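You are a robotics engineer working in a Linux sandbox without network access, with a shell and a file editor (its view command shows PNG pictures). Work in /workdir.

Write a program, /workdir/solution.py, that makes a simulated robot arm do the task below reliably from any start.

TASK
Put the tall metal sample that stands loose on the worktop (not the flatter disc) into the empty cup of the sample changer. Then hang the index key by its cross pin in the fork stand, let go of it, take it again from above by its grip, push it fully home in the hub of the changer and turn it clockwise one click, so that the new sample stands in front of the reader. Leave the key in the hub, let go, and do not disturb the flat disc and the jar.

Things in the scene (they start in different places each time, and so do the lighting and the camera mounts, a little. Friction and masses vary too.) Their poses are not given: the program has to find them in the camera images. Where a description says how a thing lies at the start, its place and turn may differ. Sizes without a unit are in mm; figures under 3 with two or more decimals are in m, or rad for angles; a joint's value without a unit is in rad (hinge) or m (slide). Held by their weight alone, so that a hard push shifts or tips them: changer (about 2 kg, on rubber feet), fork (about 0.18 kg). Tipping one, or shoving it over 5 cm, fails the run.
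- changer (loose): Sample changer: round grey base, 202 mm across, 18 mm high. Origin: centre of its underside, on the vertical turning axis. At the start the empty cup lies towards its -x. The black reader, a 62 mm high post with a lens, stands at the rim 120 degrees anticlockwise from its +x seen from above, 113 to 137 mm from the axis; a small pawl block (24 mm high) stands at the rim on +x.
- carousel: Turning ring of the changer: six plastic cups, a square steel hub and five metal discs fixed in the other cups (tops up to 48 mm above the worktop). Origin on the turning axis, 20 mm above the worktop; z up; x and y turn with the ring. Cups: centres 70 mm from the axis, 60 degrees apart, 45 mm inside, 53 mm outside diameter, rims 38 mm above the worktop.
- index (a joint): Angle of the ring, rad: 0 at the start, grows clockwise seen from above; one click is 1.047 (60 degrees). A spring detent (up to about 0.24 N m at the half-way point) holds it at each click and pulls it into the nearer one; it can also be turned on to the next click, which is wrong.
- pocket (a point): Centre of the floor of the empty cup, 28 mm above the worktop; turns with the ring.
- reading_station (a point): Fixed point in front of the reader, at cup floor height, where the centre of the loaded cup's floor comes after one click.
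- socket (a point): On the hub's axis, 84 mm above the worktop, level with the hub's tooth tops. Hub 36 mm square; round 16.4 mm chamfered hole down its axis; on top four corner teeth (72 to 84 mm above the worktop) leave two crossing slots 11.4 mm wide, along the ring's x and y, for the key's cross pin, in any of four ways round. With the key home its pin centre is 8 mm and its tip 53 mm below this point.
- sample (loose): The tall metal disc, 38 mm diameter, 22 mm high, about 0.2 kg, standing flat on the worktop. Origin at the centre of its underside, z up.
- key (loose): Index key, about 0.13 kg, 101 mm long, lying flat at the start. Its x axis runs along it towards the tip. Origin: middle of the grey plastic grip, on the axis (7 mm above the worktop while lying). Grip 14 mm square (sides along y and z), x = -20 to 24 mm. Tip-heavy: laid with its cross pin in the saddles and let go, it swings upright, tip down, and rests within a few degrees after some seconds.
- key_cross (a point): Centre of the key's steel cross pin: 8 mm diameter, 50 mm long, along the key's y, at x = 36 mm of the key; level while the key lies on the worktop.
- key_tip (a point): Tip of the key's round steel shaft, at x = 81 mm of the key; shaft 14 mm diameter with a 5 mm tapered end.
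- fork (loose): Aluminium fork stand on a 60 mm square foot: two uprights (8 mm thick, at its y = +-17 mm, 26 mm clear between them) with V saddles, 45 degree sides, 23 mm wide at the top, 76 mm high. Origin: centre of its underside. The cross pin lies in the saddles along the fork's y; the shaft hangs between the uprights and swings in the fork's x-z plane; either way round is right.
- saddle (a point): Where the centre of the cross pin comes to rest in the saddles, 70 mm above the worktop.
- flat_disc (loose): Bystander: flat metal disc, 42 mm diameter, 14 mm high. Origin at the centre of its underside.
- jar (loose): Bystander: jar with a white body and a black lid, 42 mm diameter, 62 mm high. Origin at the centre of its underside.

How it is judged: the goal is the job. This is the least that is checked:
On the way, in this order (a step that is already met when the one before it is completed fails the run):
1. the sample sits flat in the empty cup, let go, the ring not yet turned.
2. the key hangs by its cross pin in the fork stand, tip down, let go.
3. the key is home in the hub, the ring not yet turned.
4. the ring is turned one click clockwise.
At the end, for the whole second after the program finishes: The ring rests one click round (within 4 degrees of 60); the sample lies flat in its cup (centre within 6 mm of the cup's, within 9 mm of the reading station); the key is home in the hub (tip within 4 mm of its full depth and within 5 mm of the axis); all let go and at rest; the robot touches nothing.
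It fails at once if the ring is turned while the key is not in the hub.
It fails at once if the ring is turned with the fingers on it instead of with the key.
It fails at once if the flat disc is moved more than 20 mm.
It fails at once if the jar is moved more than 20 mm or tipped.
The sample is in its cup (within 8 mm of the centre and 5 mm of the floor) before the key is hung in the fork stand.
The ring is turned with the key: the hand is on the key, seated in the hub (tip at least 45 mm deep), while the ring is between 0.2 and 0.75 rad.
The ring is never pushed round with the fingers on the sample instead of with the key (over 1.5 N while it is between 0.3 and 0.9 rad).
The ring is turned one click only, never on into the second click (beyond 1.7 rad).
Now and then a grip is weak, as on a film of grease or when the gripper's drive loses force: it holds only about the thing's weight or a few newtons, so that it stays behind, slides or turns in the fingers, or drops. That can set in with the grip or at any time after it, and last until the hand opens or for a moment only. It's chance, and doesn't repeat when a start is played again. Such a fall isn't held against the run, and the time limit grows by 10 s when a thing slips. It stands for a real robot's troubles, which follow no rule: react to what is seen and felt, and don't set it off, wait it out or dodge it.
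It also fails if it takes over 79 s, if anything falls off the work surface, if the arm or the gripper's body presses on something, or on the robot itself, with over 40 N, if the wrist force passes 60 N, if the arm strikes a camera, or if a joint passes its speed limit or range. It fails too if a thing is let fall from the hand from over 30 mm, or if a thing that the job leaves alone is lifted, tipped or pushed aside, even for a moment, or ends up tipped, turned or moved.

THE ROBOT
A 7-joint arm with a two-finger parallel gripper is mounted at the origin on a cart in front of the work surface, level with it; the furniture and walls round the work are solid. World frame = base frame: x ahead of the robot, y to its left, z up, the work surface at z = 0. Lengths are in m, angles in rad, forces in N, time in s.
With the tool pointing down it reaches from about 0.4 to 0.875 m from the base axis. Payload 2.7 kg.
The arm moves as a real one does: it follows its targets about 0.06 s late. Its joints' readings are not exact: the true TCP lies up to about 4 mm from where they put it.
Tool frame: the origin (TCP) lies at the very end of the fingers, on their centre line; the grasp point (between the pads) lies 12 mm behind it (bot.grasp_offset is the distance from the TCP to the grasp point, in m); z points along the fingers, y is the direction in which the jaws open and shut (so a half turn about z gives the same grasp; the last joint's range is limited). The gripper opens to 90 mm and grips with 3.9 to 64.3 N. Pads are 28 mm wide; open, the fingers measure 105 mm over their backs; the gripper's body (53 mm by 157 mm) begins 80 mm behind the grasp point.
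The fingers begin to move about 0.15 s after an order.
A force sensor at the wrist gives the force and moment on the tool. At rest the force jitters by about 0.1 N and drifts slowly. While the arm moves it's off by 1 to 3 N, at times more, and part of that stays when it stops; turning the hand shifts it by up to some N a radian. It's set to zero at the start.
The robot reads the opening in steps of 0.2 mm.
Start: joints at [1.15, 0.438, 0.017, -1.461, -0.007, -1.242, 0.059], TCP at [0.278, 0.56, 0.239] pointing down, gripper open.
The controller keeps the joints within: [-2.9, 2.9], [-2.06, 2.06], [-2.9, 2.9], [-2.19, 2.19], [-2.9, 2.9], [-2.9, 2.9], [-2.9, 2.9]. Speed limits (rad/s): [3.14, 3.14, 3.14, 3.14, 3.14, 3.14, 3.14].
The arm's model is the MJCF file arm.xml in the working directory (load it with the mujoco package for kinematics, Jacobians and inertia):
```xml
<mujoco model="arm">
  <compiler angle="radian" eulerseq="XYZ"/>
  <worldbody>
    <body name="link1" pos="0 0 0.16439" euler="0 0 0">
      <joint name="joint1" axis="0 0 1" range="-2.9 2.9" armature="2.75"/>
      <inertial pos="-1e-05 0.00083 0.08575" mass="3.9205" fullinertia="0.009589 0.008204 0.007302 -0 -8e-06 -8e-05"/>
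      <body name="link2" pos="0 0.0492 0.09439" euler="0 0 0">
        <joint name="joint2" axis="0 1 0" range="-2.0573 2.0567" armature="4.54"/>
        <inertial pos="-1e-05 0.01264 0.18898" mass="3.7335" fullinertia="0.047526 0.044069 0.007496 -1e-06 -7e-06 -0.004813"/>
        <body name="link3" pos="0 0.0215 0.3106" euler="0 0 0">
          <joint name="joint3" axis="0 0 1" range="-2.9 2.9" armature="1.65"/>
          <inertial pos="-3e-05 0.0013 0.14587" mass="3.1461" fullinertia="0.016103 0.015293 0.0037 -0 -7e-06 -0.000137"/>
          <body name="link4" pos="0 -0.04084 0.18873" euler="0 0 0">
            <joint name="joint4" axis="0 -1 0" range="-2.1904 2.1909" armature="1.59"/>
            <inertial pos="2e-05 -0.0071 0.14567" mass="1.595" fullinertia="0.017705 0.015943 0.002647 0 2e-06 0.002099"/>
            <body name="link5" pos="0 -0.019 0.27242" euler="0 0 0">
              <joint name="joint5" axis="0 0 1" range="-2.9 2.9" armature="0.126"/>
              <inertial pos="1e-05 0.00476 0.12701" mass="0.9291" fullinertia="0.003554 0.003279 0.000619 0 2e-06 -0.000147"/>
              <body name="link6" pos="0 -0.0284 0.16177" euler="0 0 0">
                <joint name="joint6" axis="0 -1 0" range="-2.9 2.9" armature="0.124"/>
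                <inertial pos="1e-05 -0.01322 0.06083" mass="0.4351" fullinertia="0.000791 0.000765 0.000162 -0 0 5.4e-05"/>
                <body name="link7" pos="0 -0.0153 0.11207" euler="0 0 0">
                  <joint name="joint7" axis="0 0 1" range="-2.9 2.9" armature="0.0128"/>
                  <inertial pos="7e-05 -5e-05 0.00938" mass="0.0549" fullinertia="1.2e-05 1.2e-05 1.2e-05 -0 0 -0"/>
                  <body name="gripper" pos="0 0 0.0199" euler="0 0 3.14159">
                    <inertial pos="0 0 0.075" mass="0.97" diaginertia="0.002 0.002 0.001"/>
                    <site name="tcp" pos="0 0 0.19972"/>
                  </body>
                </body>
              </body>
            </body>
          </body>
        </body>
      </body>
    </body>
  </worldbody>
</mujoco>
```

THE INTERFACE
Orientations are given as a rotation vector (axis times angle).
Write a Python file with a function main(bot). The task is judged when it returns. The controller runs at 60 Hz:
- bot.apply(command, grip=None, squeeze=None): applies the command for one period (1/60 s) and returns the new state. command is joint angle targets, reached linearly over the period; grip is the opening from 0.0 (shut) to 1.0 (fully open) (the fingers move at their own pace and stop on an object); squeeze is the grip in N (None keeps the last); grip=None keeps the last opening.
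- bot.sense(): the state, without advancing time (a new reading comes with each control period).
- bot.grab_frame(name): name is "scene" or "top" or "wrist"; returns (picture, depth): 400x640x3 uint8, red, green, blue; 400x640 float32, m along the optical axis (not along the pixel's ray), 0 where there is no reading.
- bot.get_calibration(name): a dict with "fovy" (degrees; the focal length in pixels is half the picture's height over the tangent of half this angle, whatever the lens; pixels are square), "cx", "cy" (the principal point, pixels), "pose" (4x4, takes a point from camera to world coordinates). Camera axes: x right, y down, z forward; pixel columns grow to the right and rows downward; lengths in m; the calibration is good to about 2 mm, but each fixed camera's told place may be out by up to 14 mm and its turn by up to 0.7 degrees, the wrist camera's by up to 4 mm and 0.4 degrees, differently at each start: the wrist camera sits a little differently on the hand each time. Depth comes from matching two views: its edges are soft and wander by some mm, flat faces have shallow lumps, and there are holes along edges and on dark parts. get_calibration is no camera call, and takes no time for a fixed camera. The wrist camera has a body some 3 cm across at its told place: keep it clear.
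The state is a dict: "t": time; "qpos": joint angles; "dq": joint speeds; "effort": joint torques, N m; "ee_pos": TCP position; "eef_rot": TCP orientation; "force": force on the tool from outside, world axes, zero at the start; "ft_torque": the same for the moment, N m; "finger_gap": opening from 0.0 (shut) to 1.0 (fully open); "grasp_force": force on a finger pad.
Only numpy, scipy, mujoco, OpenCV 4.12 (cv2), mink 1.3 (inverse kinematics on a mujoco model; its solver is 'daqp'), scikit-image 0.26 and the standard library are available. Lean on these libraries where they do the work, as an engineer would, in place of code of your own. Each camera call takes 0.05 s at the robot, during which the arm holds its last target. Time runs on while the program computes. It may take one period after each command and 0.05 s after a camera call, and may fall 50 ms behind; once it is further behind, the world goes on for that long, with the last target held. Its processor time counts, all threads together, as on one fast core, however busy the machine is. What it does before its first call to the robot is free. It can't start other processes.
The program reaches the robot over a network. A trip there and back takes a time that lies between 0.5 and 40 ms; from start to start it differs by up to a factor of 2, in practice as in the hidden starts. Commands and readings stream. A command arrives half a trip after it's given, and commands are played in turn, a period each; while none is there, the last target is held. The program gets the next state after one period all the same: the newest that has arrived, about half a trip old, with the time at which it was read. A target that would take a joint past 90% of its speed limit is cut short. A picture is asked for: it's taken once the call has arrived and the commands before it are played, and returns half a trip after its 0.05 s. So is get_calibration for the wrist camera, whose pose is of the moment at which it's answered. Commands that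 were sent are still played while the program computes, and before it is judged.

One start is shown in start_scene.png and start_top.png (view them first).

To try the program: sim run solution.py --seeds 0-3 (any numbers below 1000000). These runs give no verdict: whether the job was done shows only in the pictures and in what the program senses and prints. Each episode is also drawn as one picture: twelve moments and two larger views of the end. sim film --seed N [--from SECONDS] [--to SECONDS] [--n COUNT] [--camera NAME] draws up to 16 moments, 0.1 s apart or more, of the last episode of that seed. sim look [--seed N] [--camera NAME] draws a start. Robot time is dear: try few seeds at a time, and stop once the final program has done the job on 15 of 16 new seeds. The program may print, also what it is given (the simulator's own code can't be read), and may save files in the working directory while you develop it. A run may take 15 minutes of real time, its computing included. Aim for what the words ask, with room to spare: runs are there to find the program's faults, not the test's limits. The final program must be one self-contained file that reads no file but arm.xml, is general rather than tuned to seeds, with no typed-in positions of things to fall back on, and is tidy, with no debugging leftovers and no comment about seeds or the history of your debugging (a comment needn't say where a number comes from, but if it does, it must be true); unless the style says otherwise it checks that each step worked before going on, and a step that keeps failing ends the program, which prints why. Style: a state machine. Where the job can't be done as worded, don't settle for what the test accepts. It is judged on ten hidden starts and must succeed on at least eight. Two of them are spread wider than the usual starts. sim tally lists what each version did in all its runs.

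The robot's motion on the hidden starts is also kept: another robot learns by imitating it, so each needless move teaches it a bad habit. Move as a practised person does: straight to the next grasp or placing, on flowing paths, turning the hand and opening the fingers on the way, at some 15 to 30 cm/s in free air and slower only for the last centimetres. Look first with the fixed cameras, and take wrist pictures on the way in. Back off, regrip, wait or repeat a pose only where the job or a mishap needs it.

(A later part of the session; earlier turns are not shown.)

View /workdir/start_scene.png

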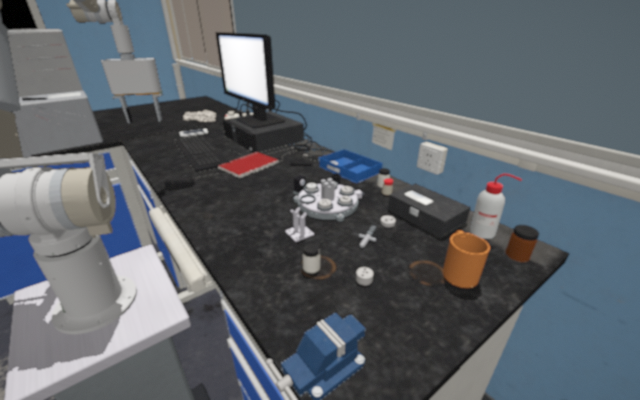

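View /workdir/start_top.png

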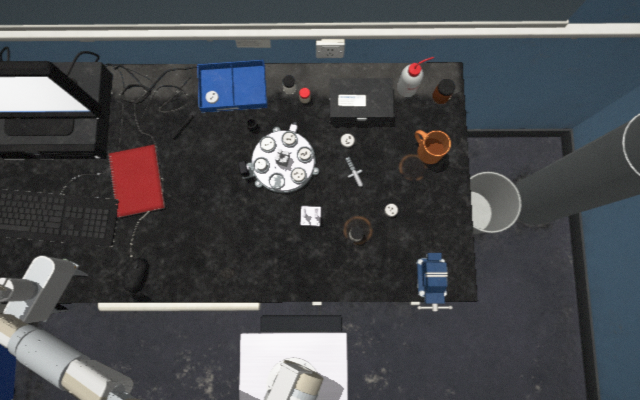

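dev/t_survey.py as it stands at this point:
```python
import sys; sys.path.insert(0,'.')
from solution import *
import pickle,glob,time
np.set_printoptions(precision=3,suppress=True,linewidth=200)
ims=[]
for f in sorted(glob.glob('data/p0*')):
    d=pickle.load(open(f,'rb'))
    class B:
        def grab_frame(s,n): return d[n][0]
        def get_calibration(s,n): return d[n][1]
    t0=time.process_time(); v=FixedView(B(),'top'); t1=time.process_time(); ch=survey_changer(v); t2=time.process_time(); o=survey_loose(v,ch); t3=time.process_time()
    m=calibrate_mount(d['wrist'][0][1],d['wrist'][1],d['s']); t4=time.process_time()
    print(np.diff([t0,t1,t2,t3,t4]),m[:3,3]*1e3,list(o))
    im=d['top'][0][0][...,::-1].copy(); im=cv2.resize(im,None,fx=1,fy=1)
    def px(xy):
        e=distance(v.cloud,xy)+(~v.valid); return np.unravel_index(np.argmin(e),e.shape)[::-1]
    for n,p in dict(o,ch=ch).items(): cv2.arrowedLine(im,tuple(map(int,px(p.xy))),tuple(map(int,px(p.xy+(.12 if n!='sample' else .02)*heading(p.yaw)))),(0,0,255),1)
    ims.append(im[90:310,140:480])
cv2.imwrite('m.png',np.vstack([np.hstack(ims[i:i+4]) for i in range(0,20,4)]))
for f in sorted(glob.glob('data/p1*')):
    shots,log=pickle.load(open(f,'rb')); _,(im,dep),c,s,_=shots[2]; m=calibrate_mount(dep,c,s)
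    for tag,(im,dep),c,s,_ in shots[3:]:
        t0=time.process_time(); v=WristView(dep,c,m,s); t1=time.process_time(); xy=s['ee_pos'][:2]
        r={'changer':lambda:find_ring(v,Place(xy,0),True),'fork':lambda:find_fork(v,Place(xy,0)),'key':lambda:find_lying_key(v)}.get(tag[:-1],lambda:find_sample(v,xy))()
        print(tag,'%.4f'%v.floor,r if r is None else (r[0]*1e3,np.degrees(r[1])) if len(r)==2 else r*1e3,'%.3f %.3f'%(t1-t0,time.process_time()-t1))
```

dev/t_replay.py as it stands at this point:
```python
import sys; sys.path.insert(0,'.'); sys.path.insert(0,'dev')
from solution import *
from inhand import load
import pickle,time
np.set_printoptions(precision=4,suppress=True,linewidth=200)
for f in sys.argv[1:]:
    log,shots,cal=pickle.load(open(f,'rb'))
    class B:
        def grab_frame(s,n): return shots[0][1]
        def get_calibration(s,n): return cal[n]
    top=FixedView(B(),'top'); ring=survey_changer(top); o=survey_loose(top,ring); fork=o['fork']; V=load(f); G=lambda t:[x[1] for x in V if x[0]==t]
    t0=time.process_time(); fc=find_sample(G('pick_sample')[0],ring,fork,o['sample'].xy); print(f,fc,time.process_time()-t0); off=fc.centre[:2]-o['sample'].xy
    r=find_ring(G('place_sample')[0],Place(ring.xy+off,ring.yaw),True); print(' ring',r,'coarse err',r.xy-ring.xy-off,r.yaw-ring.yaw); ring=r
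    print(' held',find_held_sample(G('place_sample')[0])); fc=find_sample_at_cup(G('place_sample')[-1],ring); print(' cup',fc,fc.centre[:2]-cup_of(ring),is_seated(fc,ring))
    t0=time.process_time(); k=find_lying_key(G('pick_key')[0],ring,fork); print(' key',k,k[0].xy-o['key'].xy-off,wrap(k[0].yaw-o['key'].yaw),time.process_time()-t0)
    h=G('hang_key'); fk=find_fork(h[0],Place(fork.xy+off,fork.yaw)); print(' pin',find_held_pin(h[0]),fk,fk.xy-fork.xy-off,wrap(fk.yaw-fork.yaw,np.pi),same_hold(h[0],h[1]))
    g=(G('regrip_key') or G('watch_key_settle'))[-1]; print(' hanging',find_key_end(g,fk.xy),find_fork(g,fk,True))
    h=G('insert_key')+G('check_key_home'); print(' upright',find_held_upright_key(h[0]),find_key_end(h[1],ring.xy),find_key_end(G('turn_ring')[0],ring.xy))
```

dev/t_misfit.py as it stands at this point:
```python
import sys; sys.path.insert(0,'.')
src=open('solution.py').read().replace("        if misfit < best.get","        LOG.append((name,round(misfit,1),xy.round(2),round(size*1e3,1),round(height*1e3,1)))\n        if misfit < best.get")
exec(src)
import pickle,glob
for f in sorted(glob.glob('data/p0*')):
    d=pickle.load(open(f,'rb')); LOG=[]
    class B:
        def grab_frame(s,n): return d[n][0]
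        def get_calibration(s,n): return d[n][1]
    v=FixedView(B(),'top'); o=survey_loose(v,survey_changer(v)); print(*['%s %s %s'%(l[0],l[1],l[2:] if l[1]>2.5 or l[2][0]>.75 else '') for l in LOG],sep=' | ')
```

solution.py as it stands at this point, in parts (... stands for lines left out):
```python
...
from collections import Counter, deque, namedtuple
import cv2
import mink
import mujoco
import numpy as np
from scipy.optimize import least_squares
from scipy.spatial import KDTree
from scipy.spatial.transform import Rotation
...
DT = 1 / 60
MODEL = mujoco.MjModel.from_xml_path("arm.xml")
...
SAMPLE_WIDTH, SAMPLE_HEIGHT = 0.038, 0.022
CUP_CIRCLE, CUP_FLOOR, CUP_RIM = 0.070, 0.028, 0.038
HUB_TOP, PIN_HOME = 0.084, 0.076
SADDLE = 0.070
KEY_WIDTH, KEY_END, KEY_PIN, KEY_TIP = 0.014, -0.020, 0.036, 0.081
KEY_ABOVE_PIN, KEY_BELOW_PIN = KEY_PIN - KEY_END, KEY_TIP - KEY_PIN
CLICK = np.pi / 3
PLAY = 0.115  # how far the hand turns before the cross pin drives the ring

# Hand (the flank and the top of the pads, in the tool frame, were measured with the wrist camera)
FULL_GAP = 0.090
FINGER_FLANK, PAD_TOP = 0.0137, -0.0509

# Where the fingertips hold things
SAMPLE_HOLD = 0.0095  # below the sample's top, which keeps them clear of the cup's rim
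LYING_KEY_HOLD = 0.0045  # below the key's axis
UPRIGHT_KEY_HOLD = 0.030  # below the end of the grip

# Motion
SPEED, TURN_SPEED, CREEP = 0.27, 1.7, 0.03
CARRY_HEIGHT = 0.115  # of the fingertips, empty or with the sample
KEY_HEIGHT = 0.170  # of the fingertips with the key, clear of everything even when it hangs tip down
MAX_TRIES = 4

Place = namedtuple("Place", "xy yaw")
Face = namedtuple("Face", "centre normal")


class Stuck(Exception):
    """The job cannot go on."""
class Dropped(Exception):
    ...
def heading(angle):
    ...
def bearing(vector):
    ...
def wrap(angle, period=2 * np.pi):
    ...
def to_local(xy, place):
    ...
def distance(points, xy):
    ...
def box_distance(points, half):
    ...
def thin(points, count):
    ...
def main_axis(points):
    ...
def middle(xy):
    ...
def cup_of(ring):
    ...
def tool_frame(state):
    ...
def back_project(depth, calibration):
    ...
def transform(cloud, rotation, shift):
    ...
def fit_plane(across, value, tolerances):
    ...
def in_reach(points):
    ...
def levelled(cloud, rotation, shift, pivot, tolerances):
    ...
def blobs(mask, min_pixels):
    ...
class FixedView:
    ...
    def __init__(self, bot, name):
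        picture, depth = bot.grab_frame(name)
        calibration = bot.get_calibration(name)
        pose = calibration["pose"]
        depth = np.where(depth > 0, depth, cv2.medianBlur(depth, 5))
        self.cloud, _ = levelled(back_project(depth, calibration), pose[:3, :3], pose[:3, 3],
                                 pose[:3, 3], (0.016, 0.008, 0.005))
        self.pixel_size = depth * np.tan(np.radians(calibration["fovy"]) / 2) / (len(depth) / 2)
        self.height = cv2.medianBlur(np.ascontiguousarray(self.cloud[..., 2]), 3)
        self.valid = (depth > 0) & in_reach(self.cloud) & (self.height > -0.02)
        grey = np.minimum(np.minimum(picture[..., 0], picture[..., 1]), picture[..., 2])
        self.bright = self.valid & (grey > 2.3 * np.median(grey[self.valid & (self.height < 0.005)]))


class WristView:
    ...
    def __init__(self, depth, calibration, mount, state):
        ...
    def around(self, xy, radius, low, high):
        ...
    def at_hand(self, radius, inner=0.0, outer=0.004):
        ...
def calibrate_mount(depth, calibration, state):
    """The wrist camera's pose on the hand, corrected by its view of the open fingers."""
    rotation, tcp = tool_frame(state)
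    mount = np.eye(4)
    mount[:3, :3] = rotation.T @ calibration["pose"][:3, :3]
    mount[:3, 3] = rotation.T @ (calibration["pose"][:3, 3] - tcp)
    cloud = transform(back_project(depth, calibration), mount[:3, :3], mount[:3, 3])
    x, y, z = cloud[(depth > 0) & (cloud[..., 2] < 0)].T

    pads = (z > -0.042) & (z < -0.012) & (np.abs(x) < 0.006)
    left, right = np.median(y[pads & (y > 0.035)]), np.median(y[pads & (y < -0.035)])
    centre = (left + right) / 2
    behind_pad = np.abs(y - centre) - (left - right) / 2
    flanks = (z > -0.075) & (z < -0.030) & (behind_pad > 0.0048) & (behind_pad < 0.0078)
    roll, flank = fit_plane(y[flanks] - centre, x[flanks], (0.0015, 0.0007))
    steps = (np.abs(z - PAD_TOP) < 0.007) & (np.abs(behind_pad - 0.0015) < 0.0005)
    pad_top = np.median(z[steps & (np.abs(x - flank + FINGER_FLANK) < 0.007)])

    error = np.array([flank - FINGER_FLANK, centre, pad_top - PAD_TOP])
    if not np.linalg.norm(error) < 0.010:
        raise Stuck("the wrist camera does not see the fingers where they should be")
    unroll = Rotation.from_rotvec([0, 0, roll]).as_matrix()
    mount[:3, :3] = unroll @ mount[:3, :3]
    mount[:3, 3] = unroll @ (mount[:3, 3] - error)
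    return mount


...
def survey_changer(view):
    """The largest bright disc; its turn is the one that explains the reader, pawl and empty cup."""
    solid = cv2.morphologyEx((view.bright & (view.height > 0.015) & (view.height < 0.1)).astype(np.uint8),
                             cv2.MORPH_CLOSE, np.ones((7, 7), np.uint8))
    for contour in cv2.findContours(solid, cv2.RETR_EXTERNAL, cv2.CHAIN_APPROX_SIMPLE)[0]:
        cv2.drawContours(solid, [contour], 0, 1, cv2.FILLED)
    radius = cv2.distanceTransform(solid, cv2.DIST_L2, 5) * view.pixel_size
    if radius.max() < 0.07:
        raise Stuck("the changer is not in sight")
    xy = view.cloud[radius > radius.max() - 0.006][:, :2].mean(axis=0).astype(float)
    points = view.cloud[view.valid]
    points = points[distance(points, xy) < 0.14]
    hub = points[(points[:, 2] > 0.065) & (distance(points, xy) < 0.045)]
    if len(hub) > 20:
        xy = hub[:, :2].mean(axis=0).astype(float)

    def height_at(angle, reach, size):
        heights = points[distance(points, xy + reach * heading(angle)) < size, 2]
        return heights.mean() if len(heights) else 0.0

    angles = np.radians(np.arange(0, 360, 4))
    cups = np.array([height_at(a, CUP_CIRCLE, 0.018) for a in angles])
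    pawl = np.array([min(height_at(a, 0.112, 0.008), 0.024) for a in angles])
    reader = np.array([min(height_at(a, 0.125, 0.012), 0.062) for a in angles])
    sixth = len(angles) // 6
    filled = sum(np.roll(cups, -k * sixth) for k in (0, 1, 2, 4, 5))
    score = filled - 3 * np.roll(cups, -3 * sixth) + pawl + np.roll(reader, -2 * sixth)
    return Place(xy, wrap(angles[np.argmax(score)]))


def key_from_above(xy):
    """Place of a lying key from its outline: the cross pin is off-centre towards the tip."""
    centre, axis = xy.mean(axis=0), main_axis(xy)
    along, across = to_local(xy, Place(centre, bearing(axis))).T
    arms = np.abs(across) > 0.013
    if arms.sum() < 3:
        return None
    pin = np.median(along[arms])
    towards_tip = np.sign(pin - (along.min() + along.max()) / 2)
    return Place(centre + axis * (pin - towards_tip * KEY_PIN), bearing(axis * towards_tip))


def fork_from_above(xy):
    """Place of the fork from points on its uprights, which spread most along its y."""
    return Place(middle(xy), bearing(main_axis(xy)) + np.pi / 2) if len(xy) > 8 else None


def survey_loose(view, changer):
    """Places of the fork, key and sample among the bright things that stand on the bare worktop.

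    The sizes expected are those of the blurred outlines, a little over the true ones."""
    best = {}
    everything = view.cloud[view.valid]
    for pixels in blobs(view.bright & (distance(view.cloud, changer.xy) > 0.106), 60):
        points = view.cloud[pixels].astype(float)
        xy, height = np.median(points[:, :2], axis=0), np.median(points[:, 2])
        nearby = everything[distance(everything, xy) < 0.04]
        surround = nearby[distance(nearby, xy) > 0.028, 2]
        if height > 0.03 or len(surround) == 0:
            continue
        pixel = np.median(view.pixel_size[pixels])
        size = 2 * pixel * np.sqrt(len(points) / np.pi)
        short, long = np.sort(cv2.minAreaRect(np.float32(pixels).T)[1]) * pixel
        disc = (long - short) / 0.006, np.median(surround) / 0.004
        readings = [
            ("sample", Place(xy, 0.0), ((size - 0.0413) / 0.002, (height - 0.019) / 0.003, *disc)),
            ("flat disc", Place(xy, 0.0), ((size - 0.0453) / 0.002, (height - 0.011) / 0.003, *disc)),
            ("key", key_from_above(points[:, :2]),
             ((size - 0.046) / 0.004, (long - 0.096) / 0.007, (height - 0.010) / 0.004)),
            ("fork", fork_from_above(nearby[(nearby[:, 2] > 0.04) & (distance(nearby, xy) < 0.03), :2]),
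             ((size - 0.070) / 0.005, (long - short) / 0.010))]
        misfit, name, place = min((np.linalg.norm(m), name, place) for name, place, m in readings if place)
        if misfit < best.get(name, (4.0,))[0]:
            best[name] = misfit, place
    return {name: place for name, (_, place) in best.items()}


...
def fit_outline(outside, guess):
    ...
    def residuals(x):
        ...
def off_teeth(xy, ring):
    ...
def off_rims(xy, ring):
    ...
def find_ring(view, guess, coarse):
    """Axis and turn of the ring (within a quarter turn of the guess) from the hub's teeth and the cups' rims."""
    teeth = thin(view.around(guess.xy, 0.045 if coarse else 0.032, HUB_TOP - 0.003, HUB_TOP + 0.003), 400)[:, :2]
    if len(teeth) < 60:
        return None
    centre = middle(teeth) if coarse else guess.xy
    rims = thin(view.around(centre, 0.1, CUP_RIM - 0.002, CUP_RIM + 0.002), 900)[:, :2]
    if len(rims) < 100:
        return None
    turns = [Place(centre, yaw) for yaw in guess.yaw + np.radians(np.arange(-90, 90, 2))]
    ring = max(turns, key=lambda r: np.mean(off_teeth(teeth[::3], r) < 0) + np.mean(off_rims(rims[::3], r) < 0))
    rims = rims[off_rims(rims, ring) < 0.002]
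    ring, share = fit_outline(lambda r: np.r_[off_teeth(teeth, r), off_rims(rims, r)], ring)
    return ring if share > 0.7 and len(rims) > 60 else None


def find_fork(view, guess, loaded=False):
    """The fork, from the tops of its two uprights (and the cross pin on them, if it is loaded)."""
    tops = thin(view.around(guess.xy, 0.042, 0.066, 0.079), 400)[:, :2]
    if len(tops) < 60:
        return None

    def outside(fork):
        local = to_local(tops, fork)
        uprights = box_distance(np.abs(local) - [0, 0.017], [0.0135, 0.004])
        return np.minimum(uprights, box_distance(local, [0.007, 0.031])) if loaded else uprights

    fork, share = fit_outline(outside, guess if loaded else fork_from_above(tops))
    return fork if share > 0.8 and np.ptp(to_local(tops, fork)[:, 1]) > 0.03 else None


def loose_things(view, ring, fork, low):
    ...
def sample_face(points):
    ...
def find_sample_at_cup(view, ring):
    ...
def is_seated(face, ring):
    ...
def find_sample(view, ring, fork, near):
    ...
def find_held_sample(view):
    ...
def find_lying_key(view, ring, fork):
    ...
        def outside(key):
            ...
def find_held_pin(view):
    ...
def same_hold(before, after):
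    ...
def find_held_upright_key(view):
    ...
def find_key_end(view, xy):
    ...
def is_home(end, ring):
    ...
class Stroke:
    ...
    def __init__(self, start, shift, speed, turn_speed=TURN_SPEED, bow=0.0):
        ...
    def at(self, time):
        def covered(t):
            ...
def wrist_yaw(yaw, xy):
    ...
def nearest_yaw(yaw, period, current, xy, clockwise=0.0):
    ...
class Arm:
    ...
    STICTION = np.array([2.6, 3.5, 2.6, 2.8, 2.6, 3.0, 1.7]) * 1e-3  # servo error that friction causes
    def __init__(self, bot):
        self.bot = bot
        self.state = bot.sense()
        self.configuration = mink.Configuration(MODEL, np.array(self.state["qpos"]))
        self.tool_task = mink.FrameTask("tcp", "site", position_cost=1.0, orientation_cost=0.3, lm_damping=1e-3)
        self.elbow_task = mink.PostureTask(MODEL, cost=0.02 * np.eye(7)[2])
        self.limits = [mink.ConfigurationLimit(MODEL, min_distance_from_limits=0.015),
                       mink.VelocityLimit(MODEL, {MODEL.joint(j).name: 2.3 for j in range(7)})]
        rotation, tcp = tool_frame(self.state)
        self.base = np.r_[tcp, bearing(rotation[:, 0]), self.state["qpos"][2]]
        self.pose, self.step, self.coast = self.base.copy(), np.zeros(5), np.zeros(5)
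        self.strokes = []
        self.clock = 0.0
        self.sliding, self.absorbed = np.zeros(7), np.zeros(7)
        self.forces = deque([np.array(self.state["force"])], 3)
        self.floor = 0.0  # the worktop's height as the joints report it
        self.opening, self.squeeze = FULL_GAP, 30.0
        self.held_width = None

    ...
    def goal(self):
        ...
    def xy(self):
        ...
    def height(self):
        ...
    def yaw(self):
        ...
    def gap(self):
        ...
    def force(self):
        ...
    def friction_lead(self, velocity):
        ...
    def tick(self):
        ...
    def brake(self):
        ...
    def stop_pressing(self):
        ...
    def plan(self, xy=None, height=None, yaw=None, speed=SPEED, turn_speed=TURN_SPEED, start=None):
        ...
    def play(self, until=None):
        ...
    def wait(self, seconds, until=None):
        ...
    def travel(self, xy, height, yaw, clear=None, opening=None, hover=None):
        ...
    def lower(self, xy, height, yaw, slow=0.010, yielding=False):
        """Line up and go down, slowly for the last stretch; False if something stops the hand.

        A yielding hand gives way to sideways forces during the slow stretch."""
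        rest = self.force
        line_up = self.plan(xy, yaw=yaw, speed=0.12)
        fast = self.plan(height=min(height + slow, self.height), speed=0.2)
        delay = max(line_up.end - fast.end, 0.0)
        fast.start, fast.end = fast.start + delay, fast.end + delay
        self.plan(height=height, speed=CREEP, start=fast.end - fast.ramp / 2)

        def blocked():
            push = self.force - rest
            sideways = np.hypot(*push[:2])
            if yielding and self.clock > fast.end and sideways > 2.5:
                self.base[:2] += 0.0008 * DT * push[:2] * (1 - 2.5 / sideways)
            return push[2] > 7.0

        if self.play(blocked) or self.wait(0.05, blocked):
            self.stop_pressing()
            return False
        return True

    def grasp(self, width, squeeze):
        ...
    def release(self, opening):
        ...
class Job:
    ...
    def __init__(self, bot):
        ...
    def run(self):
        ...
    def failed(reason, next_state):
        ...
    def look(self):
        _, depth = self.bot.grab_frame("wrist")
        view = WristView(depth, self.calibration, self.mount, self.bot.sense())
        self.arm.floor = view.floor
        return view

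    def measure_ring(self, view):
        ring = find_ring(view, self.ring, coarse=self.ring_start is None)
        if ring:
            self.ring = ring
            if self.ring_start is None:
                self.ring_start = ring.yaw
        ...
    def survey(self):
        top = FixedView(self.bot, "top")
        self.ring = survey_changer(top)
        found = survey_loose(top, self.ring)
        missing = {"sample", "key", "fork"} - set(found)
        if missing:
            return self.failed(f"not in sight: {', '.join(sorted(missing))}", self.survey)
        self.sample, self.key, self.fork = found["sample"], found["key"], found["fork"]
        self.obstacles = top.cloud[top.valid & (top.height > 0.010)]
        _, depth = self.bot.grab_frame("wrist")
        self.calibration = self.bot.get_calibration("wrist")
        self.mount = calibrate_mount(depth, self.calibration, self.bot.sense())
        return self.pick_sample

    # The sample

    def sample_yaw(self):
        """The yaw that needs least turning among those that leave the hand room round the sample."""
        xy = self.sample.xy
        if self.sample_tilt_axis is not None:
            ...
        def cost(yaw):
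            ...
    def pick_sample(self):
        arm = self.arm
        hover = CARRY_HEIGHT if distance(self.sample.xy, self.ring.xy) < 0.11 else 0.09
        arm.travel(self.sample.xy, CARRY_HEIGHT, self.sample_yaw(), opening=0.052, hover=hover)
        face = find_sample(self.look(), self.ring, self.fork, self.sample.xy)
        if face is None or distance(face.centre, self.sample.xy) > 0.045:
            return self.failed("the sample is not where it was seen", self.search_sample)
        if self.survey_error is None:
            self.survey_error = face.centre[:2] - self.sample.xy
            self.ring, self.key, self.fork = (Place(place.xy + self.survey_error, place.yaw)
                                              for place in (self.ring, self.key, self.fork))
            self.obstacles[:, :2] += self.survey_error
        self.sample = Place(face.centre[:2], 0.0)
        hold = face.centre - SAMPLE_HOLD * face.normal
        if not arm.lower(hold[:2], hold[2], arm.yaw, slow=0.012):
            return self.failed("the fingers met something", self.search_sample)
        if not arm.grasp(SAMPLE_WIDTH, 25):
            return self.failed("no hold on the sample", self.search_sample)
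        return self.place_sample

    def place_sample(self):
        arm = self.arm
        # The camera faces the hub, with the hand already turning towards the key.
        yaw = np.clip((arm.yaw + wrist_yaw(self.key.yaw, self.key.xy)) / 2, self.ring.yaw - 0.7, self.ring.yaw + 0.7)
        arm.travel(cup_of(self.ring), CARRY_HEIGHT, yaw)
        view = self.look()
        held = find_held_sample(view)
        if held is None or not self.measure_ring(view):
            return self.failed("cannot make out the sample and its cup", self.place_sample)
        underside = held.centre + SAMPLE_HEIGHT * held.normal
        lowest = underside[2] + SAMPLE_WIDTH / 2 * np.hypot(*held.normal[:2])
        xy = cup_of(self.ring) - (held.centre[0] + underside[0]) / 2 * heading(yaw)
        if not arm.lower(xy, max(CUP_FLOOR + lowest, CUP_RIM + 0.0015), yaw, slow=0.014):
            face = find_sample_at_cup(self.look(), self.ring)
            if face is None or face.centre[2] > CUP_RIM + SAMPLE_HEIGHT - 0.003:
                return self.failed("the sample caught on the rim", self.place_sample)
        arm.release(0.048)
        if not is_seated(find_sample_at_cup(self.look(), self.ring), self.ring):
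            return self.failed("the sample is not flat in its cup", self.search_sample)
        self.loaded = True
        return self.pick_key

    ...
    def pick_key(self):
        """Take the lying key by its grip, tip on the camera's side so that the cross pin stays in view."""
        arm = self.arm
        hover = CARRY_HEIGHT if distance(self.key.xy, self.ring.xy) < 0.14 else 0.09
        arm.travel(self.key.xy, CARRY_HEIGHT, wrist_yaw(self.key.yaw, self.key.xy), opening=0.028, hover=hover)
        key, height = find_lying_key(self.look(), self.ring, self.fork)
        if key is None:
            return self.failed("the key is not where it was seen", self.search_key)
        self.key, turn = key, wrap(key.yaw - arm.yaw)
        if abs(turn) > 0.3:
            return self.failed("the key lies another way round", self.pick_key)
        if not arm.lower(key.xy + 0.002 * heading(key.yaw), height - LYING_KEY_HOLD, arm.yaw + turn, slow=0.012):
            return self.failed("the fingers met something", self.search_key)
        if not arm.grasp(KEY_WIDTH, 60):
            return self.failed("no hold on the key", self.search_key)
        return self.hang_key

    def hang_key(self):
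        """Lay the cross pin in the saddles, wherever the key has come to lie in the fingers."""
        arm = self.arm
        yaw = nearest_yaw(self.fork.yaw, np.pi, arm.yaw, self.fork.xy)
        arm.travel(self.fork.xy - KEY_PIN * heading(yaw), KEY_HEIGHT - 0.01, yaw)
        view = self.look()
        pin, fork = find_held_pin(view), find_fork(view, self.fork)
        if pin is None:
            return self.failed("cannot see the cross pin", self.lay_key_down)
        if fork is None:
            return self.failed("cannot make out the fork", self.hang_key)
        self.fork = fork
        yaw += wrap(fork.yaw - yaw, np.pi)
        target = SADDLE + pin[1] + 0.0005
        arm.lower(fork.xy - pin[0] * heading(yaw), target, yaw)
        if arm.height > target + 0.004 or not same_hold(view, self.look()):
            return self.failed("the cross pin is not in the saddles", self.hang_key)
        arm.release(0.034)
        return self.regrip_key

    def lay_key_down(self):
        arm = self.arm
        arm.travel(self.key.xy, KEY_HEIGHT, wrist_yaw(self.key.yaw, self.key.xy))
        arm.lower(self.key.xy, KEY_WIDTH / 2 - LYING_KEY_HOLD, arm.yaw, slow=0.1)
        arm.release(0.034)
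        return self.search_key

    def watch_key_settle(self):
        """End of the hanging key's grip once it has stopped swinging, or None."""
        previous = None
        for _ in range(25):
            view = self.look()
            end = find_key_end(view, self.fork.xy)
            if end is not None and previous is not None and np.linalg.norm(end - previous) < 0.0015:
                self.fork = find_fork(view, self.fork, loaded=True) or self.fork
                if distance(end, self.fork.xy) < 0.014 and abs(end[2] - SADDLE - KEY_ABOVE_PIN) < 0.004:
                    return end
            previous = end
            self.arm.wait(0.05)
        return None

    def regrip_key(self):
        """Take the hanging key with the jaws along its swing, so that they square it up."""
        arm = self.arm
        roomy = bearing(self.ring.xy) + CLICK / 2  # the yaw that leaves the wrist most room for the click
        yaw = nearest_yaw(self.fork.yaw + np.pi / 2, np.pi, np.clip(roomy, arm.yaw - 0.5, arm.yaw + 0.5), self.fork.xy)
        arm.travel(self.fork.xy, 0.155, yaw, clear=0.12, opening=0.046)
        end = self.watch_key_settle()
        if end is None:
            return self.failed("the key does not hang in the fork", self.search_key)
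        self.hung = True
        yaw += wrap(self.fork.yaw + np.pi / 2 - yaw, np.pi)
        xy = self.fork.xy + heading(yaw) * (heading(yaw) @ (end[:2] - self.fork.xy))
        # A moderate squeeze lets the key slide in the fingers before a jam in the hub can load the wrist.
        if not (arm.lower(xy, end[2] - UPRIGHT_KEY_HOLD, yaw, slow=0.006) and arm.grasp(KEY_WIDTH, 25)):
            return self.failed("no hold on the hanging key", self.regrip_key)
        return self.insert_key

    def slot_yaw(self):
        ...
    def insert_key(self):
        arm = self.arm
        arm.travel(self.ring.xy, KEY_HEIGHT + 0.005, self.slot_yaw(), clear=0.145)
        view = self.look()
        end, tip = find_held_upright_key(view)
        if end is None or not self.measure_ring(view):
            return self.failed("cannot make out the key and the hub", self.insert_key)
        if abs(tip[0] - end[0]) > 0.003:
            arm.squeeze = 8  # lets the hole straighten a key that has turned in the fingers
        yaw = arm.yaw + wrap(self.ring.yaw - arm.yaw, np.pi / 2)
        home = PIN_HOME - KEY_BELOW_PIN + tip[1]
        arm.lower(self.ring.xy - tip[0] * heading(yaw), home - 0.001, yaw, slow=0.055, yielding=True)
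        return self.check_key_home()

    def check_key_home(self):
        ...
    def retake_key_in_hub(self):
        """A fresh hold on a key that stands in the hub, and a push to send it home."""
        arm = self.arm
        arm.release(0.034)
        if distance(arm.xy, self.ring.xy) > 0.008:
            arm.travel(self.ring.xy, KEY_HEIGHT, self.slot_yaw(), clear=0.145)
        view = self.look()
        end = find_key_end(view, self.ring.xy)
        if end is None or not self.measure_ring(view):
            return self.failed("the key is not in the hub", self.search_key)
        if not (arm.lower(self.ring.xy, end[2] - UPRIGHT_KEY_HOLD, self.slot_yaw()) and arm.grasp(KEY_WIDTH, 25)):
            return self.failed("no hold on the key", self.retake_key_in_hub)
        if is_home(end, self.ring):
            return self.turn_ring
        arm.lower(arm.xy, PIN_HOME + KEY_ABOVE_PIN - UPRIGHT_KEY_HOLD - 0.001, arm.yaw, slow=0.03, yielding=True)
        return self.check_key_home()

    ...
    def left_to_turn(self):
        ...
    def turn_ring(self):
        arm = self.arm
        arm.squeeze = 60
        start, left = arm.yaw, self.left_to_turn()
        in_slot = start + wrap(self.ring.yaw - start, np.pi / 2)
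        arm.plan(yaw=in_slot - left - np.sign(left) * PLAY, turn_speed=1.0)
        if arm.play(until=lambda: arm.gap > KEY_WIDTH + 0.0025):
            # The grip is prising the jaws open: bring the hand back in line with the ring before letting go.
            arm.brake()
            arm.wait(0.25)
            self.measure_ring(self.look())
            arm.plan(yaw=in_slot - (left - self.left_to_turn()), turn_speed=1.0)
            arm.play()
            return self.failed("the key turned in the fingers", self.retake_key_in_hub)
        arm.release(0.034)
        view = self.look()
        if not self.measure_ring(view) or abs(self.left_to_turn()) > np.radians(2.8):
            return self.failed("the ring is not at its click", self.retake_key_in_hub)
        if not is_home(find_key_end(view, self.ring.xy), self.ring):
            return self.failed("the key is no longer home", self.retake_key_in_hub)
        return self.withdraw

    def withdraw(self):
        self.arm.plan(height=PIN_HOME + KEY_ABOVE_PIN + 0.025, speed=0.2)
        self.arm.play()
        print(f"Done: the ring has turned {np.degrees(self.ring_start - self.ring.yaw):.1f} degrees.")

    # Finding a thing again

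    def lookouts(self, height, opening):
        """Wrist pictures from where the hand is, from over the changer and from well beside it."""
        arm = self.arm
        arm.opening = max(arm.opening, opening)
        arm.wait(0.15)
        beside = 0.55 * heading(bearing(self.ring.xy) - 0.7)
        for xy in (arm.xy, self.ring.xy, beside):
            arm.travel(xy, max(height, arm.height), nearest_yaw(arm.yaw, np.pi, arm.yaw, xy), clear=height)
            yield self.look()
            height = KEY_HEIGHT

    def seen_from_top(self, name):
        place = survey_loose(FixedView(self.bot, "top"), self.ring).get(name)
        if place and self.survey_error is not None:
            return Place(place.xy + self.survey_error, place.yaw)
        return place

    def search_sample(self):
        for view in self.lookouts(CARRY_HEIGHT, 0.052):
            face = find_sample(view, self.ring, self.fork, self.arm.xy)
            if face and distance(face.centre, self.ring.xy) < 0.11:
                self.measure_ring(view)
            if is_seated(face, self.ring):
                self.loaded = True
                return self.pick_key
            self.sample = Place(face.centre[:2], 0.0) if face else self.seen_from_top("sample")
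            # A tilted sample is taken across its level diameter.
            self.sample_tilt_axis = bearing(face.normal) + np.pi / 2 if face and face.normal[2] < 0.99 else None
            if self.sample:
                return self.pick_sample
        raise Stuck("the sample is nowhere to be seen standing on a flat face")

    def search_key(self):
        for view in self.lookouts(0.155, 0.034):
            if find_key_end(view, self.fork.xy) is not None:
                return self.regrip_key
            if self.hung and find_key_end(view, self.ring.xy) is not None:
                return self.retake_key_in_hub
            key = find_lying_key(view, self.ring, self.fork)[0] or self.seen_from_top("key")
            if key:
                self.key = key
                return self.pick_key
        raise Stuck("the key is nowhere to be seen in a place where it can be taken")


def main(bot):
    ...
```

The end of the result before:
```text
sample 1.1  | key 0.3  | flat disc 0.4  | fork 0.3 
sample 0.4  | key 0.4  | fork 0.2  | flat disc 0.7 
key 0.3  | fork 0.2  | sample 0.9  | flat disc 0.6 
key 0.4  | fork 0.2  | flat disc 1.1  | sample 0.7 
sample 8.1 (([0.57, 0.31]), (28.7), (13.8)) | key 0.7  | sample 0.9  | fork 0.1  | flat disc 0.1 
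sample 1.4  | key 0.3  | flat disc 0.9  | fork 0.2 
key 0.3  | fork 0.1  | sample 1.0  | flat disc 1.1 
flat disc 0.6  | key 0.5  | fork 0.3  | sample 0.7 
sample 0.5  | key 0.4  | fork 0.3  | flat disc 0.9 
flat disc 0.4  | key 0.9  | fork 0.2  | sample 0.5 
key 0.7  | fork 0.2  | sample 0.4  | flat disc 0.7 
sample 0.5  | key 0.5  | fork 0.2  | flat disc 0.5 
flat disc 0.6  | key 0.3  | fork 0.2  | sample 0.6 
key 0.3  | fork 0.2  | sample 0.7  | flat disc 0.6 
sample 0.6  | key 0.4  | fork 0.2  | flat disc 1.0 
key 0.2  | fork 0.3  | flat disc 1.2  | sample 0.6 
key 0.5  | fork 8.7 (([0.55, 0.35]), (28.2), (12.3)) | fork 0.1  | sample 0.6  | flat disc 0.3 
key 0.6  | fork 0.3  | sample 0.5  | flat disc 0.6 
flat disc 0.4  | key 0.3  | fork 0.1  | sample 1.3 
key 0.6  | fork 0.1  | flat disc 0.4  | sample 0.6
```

```bash
cd /workdir; python - <<'E'
s=open('solution.py').read()
def rep(a,b):
    global s
    assert a in s,a; s=s.replace(a,b)
# survey: second contrast level for things in shadow
rep('''        self.bright = self.valid & (grey > 2.3 * np.median(grey[self.valid & (self.height < 0.005)]))
''','''        self.contrast = self.valid * grey / np.median(grey[self.valid & (self.height < 0.005)])
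''')
rep('''    solid = cv2.morphologyEx((view.bright & (view.height > 0.015) & (view.height < 0.1)).astype(np.uint8),
                             cv2.MORPH_CLOSE, np.ones((7, 7), np.uint8))''','''    bright = (view.contrast > LIT) & (view.height > 0.015) & (view.height < 0.1)
    solid = cv2.morphologyEx(bright.astype(np.uint8), cv2.MORPH_CLOSE, np.ones((7, 7), np.uint8))''')
rep("def survey_loose(view, changer):","def survey_loose(view, changer, contrast):")
rep("blobs(view.bright & (distance","blobs((view.contrast > contrast) & (distance")
rep("(4.0,))[0]","(5.0,))[0]")
rep("MAX_TRIES = 4\n","\nLIT, SHADED = 2.3, 1.6  # how much brighter than the worktop a thing is at least\nMAX_TRIES = 4\n")
rep("found = survey_loose(top, self.ring)\n","found = survey_loose(top, self.ring, SHADED) | survey_loose(top, self.ring, LIT)\n")
rep('''        place = survey_loose(FixedView(self.bot, "top"), self.ring).get(name)
''','''        top = FixedView(self.bot, "top")
        place = survey_loose(top, self.ring, LIT).get(name) or survey_loose(top, self.ring, SHADED).get(name)
''')
rep('''        raise Stuck("the wrist camera does not see the fingers where they should be")''',"        return None")
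rep('''corrected by its view of the open fingers."""''','''corrected by its view of the open fingers (None if unclear)."""''')
rep('''self.bot.sense())
        return self.pick_sample
''','''self.bot.sense())
        if self.mount is None:
            return self.failed("the wrist camera does not see the fingers where they should be", self.survey)
        return self.pick_sample

    def hover_height(self, xy):
        """How low the hand may come for its picture of a thing whose place is still rough."""
        near = self.obstacles[distance(self.obstacles, xy) < 0.06, 2]
        return np.clip(near.max(initial=0.0) + 0.015, 0.09, CARRY_HEIGHT)
''')
rep('''        hover = CARRY_HEIGHT if distance(self.sample.xy, self.ring.xy) < 0.11 else 0.09
''','''        hover = self.hover_height(self.sample.xy)
''')
rep("CARRY_HEIGHT if distance(self.key.xy, self.ring.xy) < 0.14 else 0.09","self.hover_height(self.key.xy)")
# lower() reports how far short it stopped
rep('''slowly for the last stretch; False if something stops the hand.''','''slowly for the last stretch. Returns how far short something stopped the hand.''')
rep('''            self.stop_pressing()
            return False
        return True
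''','''            self.stop_pressing()
        return self.height - height
''')
rep("if not arm.lower(hold[:2], hold[2], arm.yaw, slow=0.012):","if arm.lower(hold[:2], hold[2], arm.yaw, slow=0.012) > 0.003:")
rep("if not arm.lower(xy, max(CUP_FLOOR + lowest, CUP_RIM + 0.0015), yaw, slow=0.014):","if arm.lower(xy, max(CUP_FLOOR + lowest, CUP_RIM + 0.0015), yaw, slow=0.014) > 0.003:")
rep("if not arm.lower(key.xy + 0.002 * heading(key.yaw), height - LYING_KEY_HOLD, arm.yaw + turn, slow=0.012):","if arm.lower(key.xy + 0.002 * heading(key.yaw), height - LYING_KEY_HOLD, arm.yaw + turn, slow=0.012) > 0.005:")
rep('''        target = SADDLE + pin[1] + 0.0005
        arm.lower(fork.xy - pin[0] * heading(yaw), target, yaw)
        if arm.height > target + 0.004 or''','''        short = arm.lower(fork.xy - pin[0] * heading(yaw), SADDLE + pin[1] + 0.0005, yaw)
        if short > 0.004 or''')
rep("if not (arm.lower(xy, end[2] - UPRIGHT_KEY_HOLD, yaw, slow=0.006) and arm.grasp(KEY_WIDTH, 25)):","if arm.lower(xy, end[2] - UPRIGHT_KEY_HOLD, yaw, slow=0.006) > 0.005 or not arm.grasp(KEY_WIDTH, GENTLE):")
rep("        if not (arm.lower(self.ring.xy, end[2] - UPRIGHT_KEY_HOLD, self.slot_yaw()) and arm.grasp(KEY_WIDTH, 25)):","        short = arm.lower(self.ring.xy, end[2] - UPRIGHT_KEY_HOLD, self.slot_yaw())\n        if short > 0.005 or not arm.grasp(KEY_WIDTH, GENTLE):")
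rep("        # A moderate squeeze lets the key slide in the fingers before a jam in the hub can load the wrist.\n","")
rep("arm.grasp(SAMPLE_WIDTH, 25)","arm.grasp(SAMPLE_WIDTH, GENTLE)"); rep("arm.grasp(KEY_WIDTH, 60)","arm.grasp(KEY_WIDTH, FIRM)"); rep("arm.squeeze = 60","arm.squeeze = FIRM"); rep("FULL_GAP, 30.0","FULL_GAP, GENTLE")
rep("\n# Where the fingertips hold","GENTLE, FIRM = 25.0, 60.0  # squeeze: one that gives before a jam loads the wrist, one that carries a moment\n\n# Where the fingertips hold")
rep("KEY_HEIGHT = 0.170","KEY_HEIGHT = 0.178"); rep("KEY_HEIGHT - 0.01,","KEY_HEIGHT,"); rep("KEY_HEIGHT + 0.005,","KEY_HEIGHT,")
rep("view.around(guess.xy, 0.042, 0.066","view.around(guess.xy, 0.05, 0.066")
rep('''        previous = None
        for _ in range(25):
            view = self.look()
            end = find_key_end(view, self.fork.xy)
''','''        previous, unseen = None, 0
        for _ in range(50):
            view = self.look()
            end = find_key_end(view, self.fork.xy)
            unseen = unseen + 1 if end is None else 0
            if unseen > 6:
                break
''')
rep('''    def lookouts(self, height, opening):
        """Wrist pictures from where the hand is, from over the changer and from well beside it."""''','''    def lookouts(self, source, height):
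        """Wrist pictures from where the hand is, then from over `source`, the changer and a spot well beside it."""''')
rep("max(arm.opening, opening)\n        arm.wait(0.15)","0.052\n        arm.wait(0.15)")
rep("(arm.xy, self.ring.xy, beside)","(arm.xy, source, self.ring.xy, beside)")
rep("self.lookouts(CARRY_HEIGHT, 0.052)","self.lookouts(self.sample.xy, CARRY_HEIGHT)")
rep("self.lookouts(0.155, 0.034)","self.lookouts(self.fork.xy, OVER_KEY)")
rep("arm.travel(self.fork.xy, 0.155,","arm.travel(self.fork.xy, OVER_KEY,")
rep("height=PIN_HOME + KEY_ABOVE_PIN + 0.025,","height=OVER_KEY,")
rep("KEY_HEIGHT = 0.178","OVER_KEY = 0.155  # of the fingertips above a key that is upright in the fork or the hub\nKEY_HEIGHT = 0.178")
open('solution.py','w').write(s)
E
sed -i 's/survey_loose(v,ch)/survey_loose(v,ch,LIT)/' dev/t_survey.py; sed -i 's/survey_loose(top,ring)/survey_loose(top,ring,LIT)/' dev/t_replay.py
sed -i 's/survey_loose(v,survey_changer(v))/survey_loose(v,survey_changer(v),SHADED)/' dev/t_misfit.py; python dev/t_misfit.py | sed 's/np.float64//g;s/np.float32//g;s/array//g' | cut -c1-220
cat > dev/t_ik.py <<'E'
import sys; sys.path.insert(0,'.')
from solution import *
import pickle,glob
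np.set_printoptions(precision=2,suppress=True,linewidth=200)
d=pickle.load(open(sorted(glob.glob('data/p0*'))[0],'rb'))
class B:
    def sense(s): return d['s']
    def apply(s,q,**k):
        Q.append(q.copy()); T=a.configuration.get_transform_frame_to_world('tcp','site'); E.append(np.r_[np.linalg.norm(T.translation()-a.pose[:3])*1e3,np.degrees(np.linalg.norm((T.rotation()@(mink.SO3.from_z_radians(a.pose[3])@mink.SO3.from_x_radians(np.pi)).inverse()).log()))]); return d['s']
for r in (.41,.43,.46,.6,.8):
  for rel in (0,3.05,-3.21):
    Q=[];E=[]; a=Arm(B()); xy=r*heading(-.7); a.travel(.43*heading(-.8),.115,-.3,hover=.09); a.travel(np.array([.42,.2]),.115,0); a.travel(xy,.115,rel-.7,hover=.09); a.lower(xy,.0025,a.yaw); e=E[-1]; q=Q[-1]
    f=.43*heading(-.3); a.travel(f-.036*heading(0),.178,nearest_yaw(0,np.pi,a.yaw,f)); a.lower(a.xy,.065,a.yaw)
    print(r,rel,'q',q,'vmax',(abs(np.diff(Q,axis=0)).max(0)*60).max().round(2),'err at key',e,'at fork',E[-1],'max',np.max(E,0))
E
python dev/t_ik.py
```

```text
sample 8.4 (([0.88, 0.12]), (32.0), (6.2)) | flat disc 1.4  | sample 6.4 (([0.57, 0.29]), (28.7), (17.1)) | key 1.6  | flat disc 1.8  | fork 0.6  | sample 7.1 (([0.36, 0.28]), (30.8), (13.0)) | fork 8.5 (([ 0.27, -0.38])
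sample 6.3 (([0.69, 0.18]), (29.3), (13.7)) | sample 1.6  | key 1.7  | sample 7.4 (([0.58, 0.35]), (30.0), (14.9)) | fork 0.8  | flat disc 1.7  | key 4.3 (([ 0.27, -0.4 ]), (49.9), (26.7))
sample 7.1 (([0.75, 0.21]), (28.0), (11.9)) | sample 6.0 (([ 0.69, -0.07]), (30.7), (16.8)) | key 1.8  | fork 0.6  | sample 1.4  | flat disc 1.8  | fork 8.8 (([ 0.28, -0.39]), (34.6), (16.7))
sample 5.4 (([0.83, 0.06]), (34.4), (29.6)) | sample 7.0 (([0.72, 0.06]), (27.4), (16.2)) | key 1.5  | fork 7.8 (([0.62, 0.23]), (31.4), (20.4)) | fork 0.7  | sample 1.9  | flat disc 1.6  | fork 9.1 (([ 0.28, -0.39]), (2
sample 7.3 (([0.57, 0.31]), (31.3), (13.7)) | key 1.9  | sample 1.6  | fork 0.7  | flat disc 1.3 
sample 6.3 (([0.68, 0.18]), (28.9), (16.7)) | flat disc 1.4  | key 1.3  | flat disc 1.5  | fork 0.9 
sample 6.0 (([0.68, 0.17]), (29.5), (16.3)) | key 1.0  | fork 8.2 (([0.52, 0.29]), (29.9), (11.0)) | fork 0.6  | sample 1.3  | flat disc 1.4 
sample 5.6 (([0.9 , 0.02]), (30.4), (20.2)) | flat disc 1.1  | key 1.6  | sample 7.3 (([0.6 , 0.12]), (27.5), (11.6)) | sample 6.3 (([0.46, 0.26]), (34.1), (17.2)) | fork 0.8  | sample 1.7 
sample 6.7 (([0.66, 0.18]), (29.1), (11.7)) | sample 1.7  | key 1.8  | sample 6.7 (([0.46, 0.22]), (31.3), (13.6)) | fork 0.8  | flat disc 2.5 
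flat disc 1.9  | sample 6.7 (([0.59, 0.22]), (28.3), (14.8)) | key 2.2  | fork 0.9  | key 8.2 (([0.39, 0.25]), (28.3), (12.0)) | sample 1.6 
sample 5.4 (([0.73, 0.09]), (31.1), (14.2)) | key 1.2  | sample 7.1 (([ 0.64, -0.04]), (29.0), (24.4)) | sample 7.0 (([0.61, 0.25]), (31.4), (14.3)) | fork 0.6  | sample 1.6  | flat disc 1.5 
sample 1.4  | sample 6.4 (([0.54, 0.11]), (29.1), (13.1)) | key 1.6  | sample 8.1 (([0.44, 0.28]), (28.4), (13.7)) | fork 0.7  | flat disc 1.5  | sample 7.8 (([ 0.35, -0.39]), (28.5), (19.6)) | fork 9.0 (([ 0.27, -0.39])
key 4.4 (([0.88, 0.14]), (33.8), (5.4)) | sample 6.9 (([0.74, 0.3 ]), (28.3), (11.8)) | flat disc 1.4  | key 1.8  | fork 0.5  | sample 1.6  | sample 8.2 (([0.53, 0.31]), (27.4), (10.9)) | fork 9.0 (([ 0.27, -0.37]), (32.
sample 6.4 (([0.73, 0.09]), (28.7), (19.8)) | key 1.5  | sample 6.5 (([ 0.68, -0.01]), (29.9), (22.6)) | sample 7.5 (([0.6 , 0.25]), (32.3), (16.5)) | fork 1.4  | flat disc 1.7  | flat disc 2.2 
sample 6.1 (([0.71, 0.09]), (29.3), (15.7)) | flat disc 1.6  | key 1.2  | sample 7.8 (([0.56, 0.23]), (31.9), (16.5)) | fork 0.8  | flat disc 1.7 
sample 6.4 (([0.64, 0.11]), (29.7), (12.0)) | key 1.1  | sample 7.3 (([0.54, 0.28]), (31.4), (16.3)) | fork 0.4  | flat disc 1.4  | sample 0.7 
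sample 7.2 (([0.7 , 0.23]), (27.7), (12.6)) | key 0.9  | sample 7.1 (([0.55, 0.35]), (33.1), (12.6)) | fork 0.7  | sample 1.4  | flat disc 1.2 
sample 5.8 (([ 0.89, -0.03]), (31.5), (27.8)) | sample 6.5 (([0.73, 0.07]), (28.6), (15.5)) | sample 6.1 (([ 0.64, -0.05]), (30.4), (19.8)) | key 1.4  | fork 0.7  | sample 1.6  | flat disc 1.6  | fork 8.6 (([ 0.28, -0.38
sample 7.9 (([0.9 , 0.01]), (28.9), (6.8)) | flat disc 1.6  | sample 7.8 (([0.56, 0.21]), (29.7), (16.0)) | key 1.6  | fork 0.7  | sample 1.7 
sample 5.9 (([ 0.7 , -0.05]), (30.5), (19.6)) | sample 6.9 (([0.7 , 0.19]), (28.2), (12.1)) | key 1.0  | key 7.2 (([0.6 , 0.36]), (32.5), (14.9)) | fork 0.9  | flat disc 1.5  | sample 1.4 
0.41 0 q [-0.44  0.46 -0.21 -2.18  0.19 -0.52 -0.1 ] vmax 1.13 err at key [0.91 0.19] at fork [1.17 0.24] max [1.17 0.24]
0.41 3.05 q [-0.62  0.44  0.02 -2.18 -0.06 -0.57 -2.89] vmax 2.26 err at key [12.37  2.86] at fork [1.17 0.24] max [12.37  2.86]
0.41 -3.21 q [-0.11  0.63 -0.66 -2.08  0.66 -0.64  2.68] vmax 1.57 err at key [0. 0.] at fork [1.17 0.24] max [1.17 0.24]
0.43 0 q [-0.61  0.44 -0.02 -2.18  0.02 -0.52  0.06] vmax 1.13 err at key [0.09 0.02] at fork [1.17 0.24] max [1.17 0.24]
0.43 3.05 q [-0.69  0.44  0.09 -2.18 -0.08 -0.55 -2.89] vmax 2.02 err at key [4.96 1.11] at fork [1.17 0.24] max [4.96 1.11]
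0.43 -3.21 q [-0.12  0.66 -0.66 -2.04  0.66 -0.67  2.69] vmax 1.48 err at key [0. 0.] at fork [1.17 0.24] max [1.17 0.24]
0.46 0 q [-0.63  0.48 -0.   -2.11  0.   -0.56  0.07] vmax 1.04 err at key [0. 0.] at fork [1.17 0.24] max [1.17 0.24]
0.46 3.05 q [-0.88  0.44  0.31 -2.18 -0.25 -0.56 -2.74] vmax 1.98 err at key [0.08 0.02] at fork [1.17 0.24] max [1.17 0.24]
0.46 -3.21 q [-0.14  0.7  -0.66 -1.96  0.66 -0.71  2.7 ] vmax 1.47 err at key [0. 0.] at fork [1.17 0.24] max [1.17 0.24]
0.6 0 q [-0.65  0.66 -0.   -1.74  0.   -0.74  0.05] vmax 1.04 err at key [0. 0.] at fork [1.17 0.24] max [1.17 0.24]
0.6 3.05 q [-0.88  0.62  0.33 -1.81 -0.28 -0.75 -2.76] vmax 2.04 err at key [0. 0.] at fork [1.17 0.24] max [1.17 0.24]
0.6 -3.21 q [-0.23  0.88 -0.66 -1.6   0.65 -0.9   2.77] vmax 1.41 err at key [0. 0.] at fork [1.17 0.24] max [1.17 0.24]
0.8 0 q [-0.66  0.98 -0.   -1.07  0.   -1.09  0.04] vmax 1.04 err at key [0. 0.] at fork [1.17 0.24] max [1.17 0.24]
0.8 3.05 q [-0.82  0.95  0.33 -1.15 -0.3  -1.09 -2.84] vmax 1.75 err at key [0. 0.] at fork [1.17 0.24] max [1.17 0.24]
0.8 -3.21 q [-0.38  1.22 -0.8  -0.92  0.79 -1.25  2.89] vmax 2.3 err at key [0.31 0.13] at fork [1.17 0.24] max [1.17 0.25]
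```

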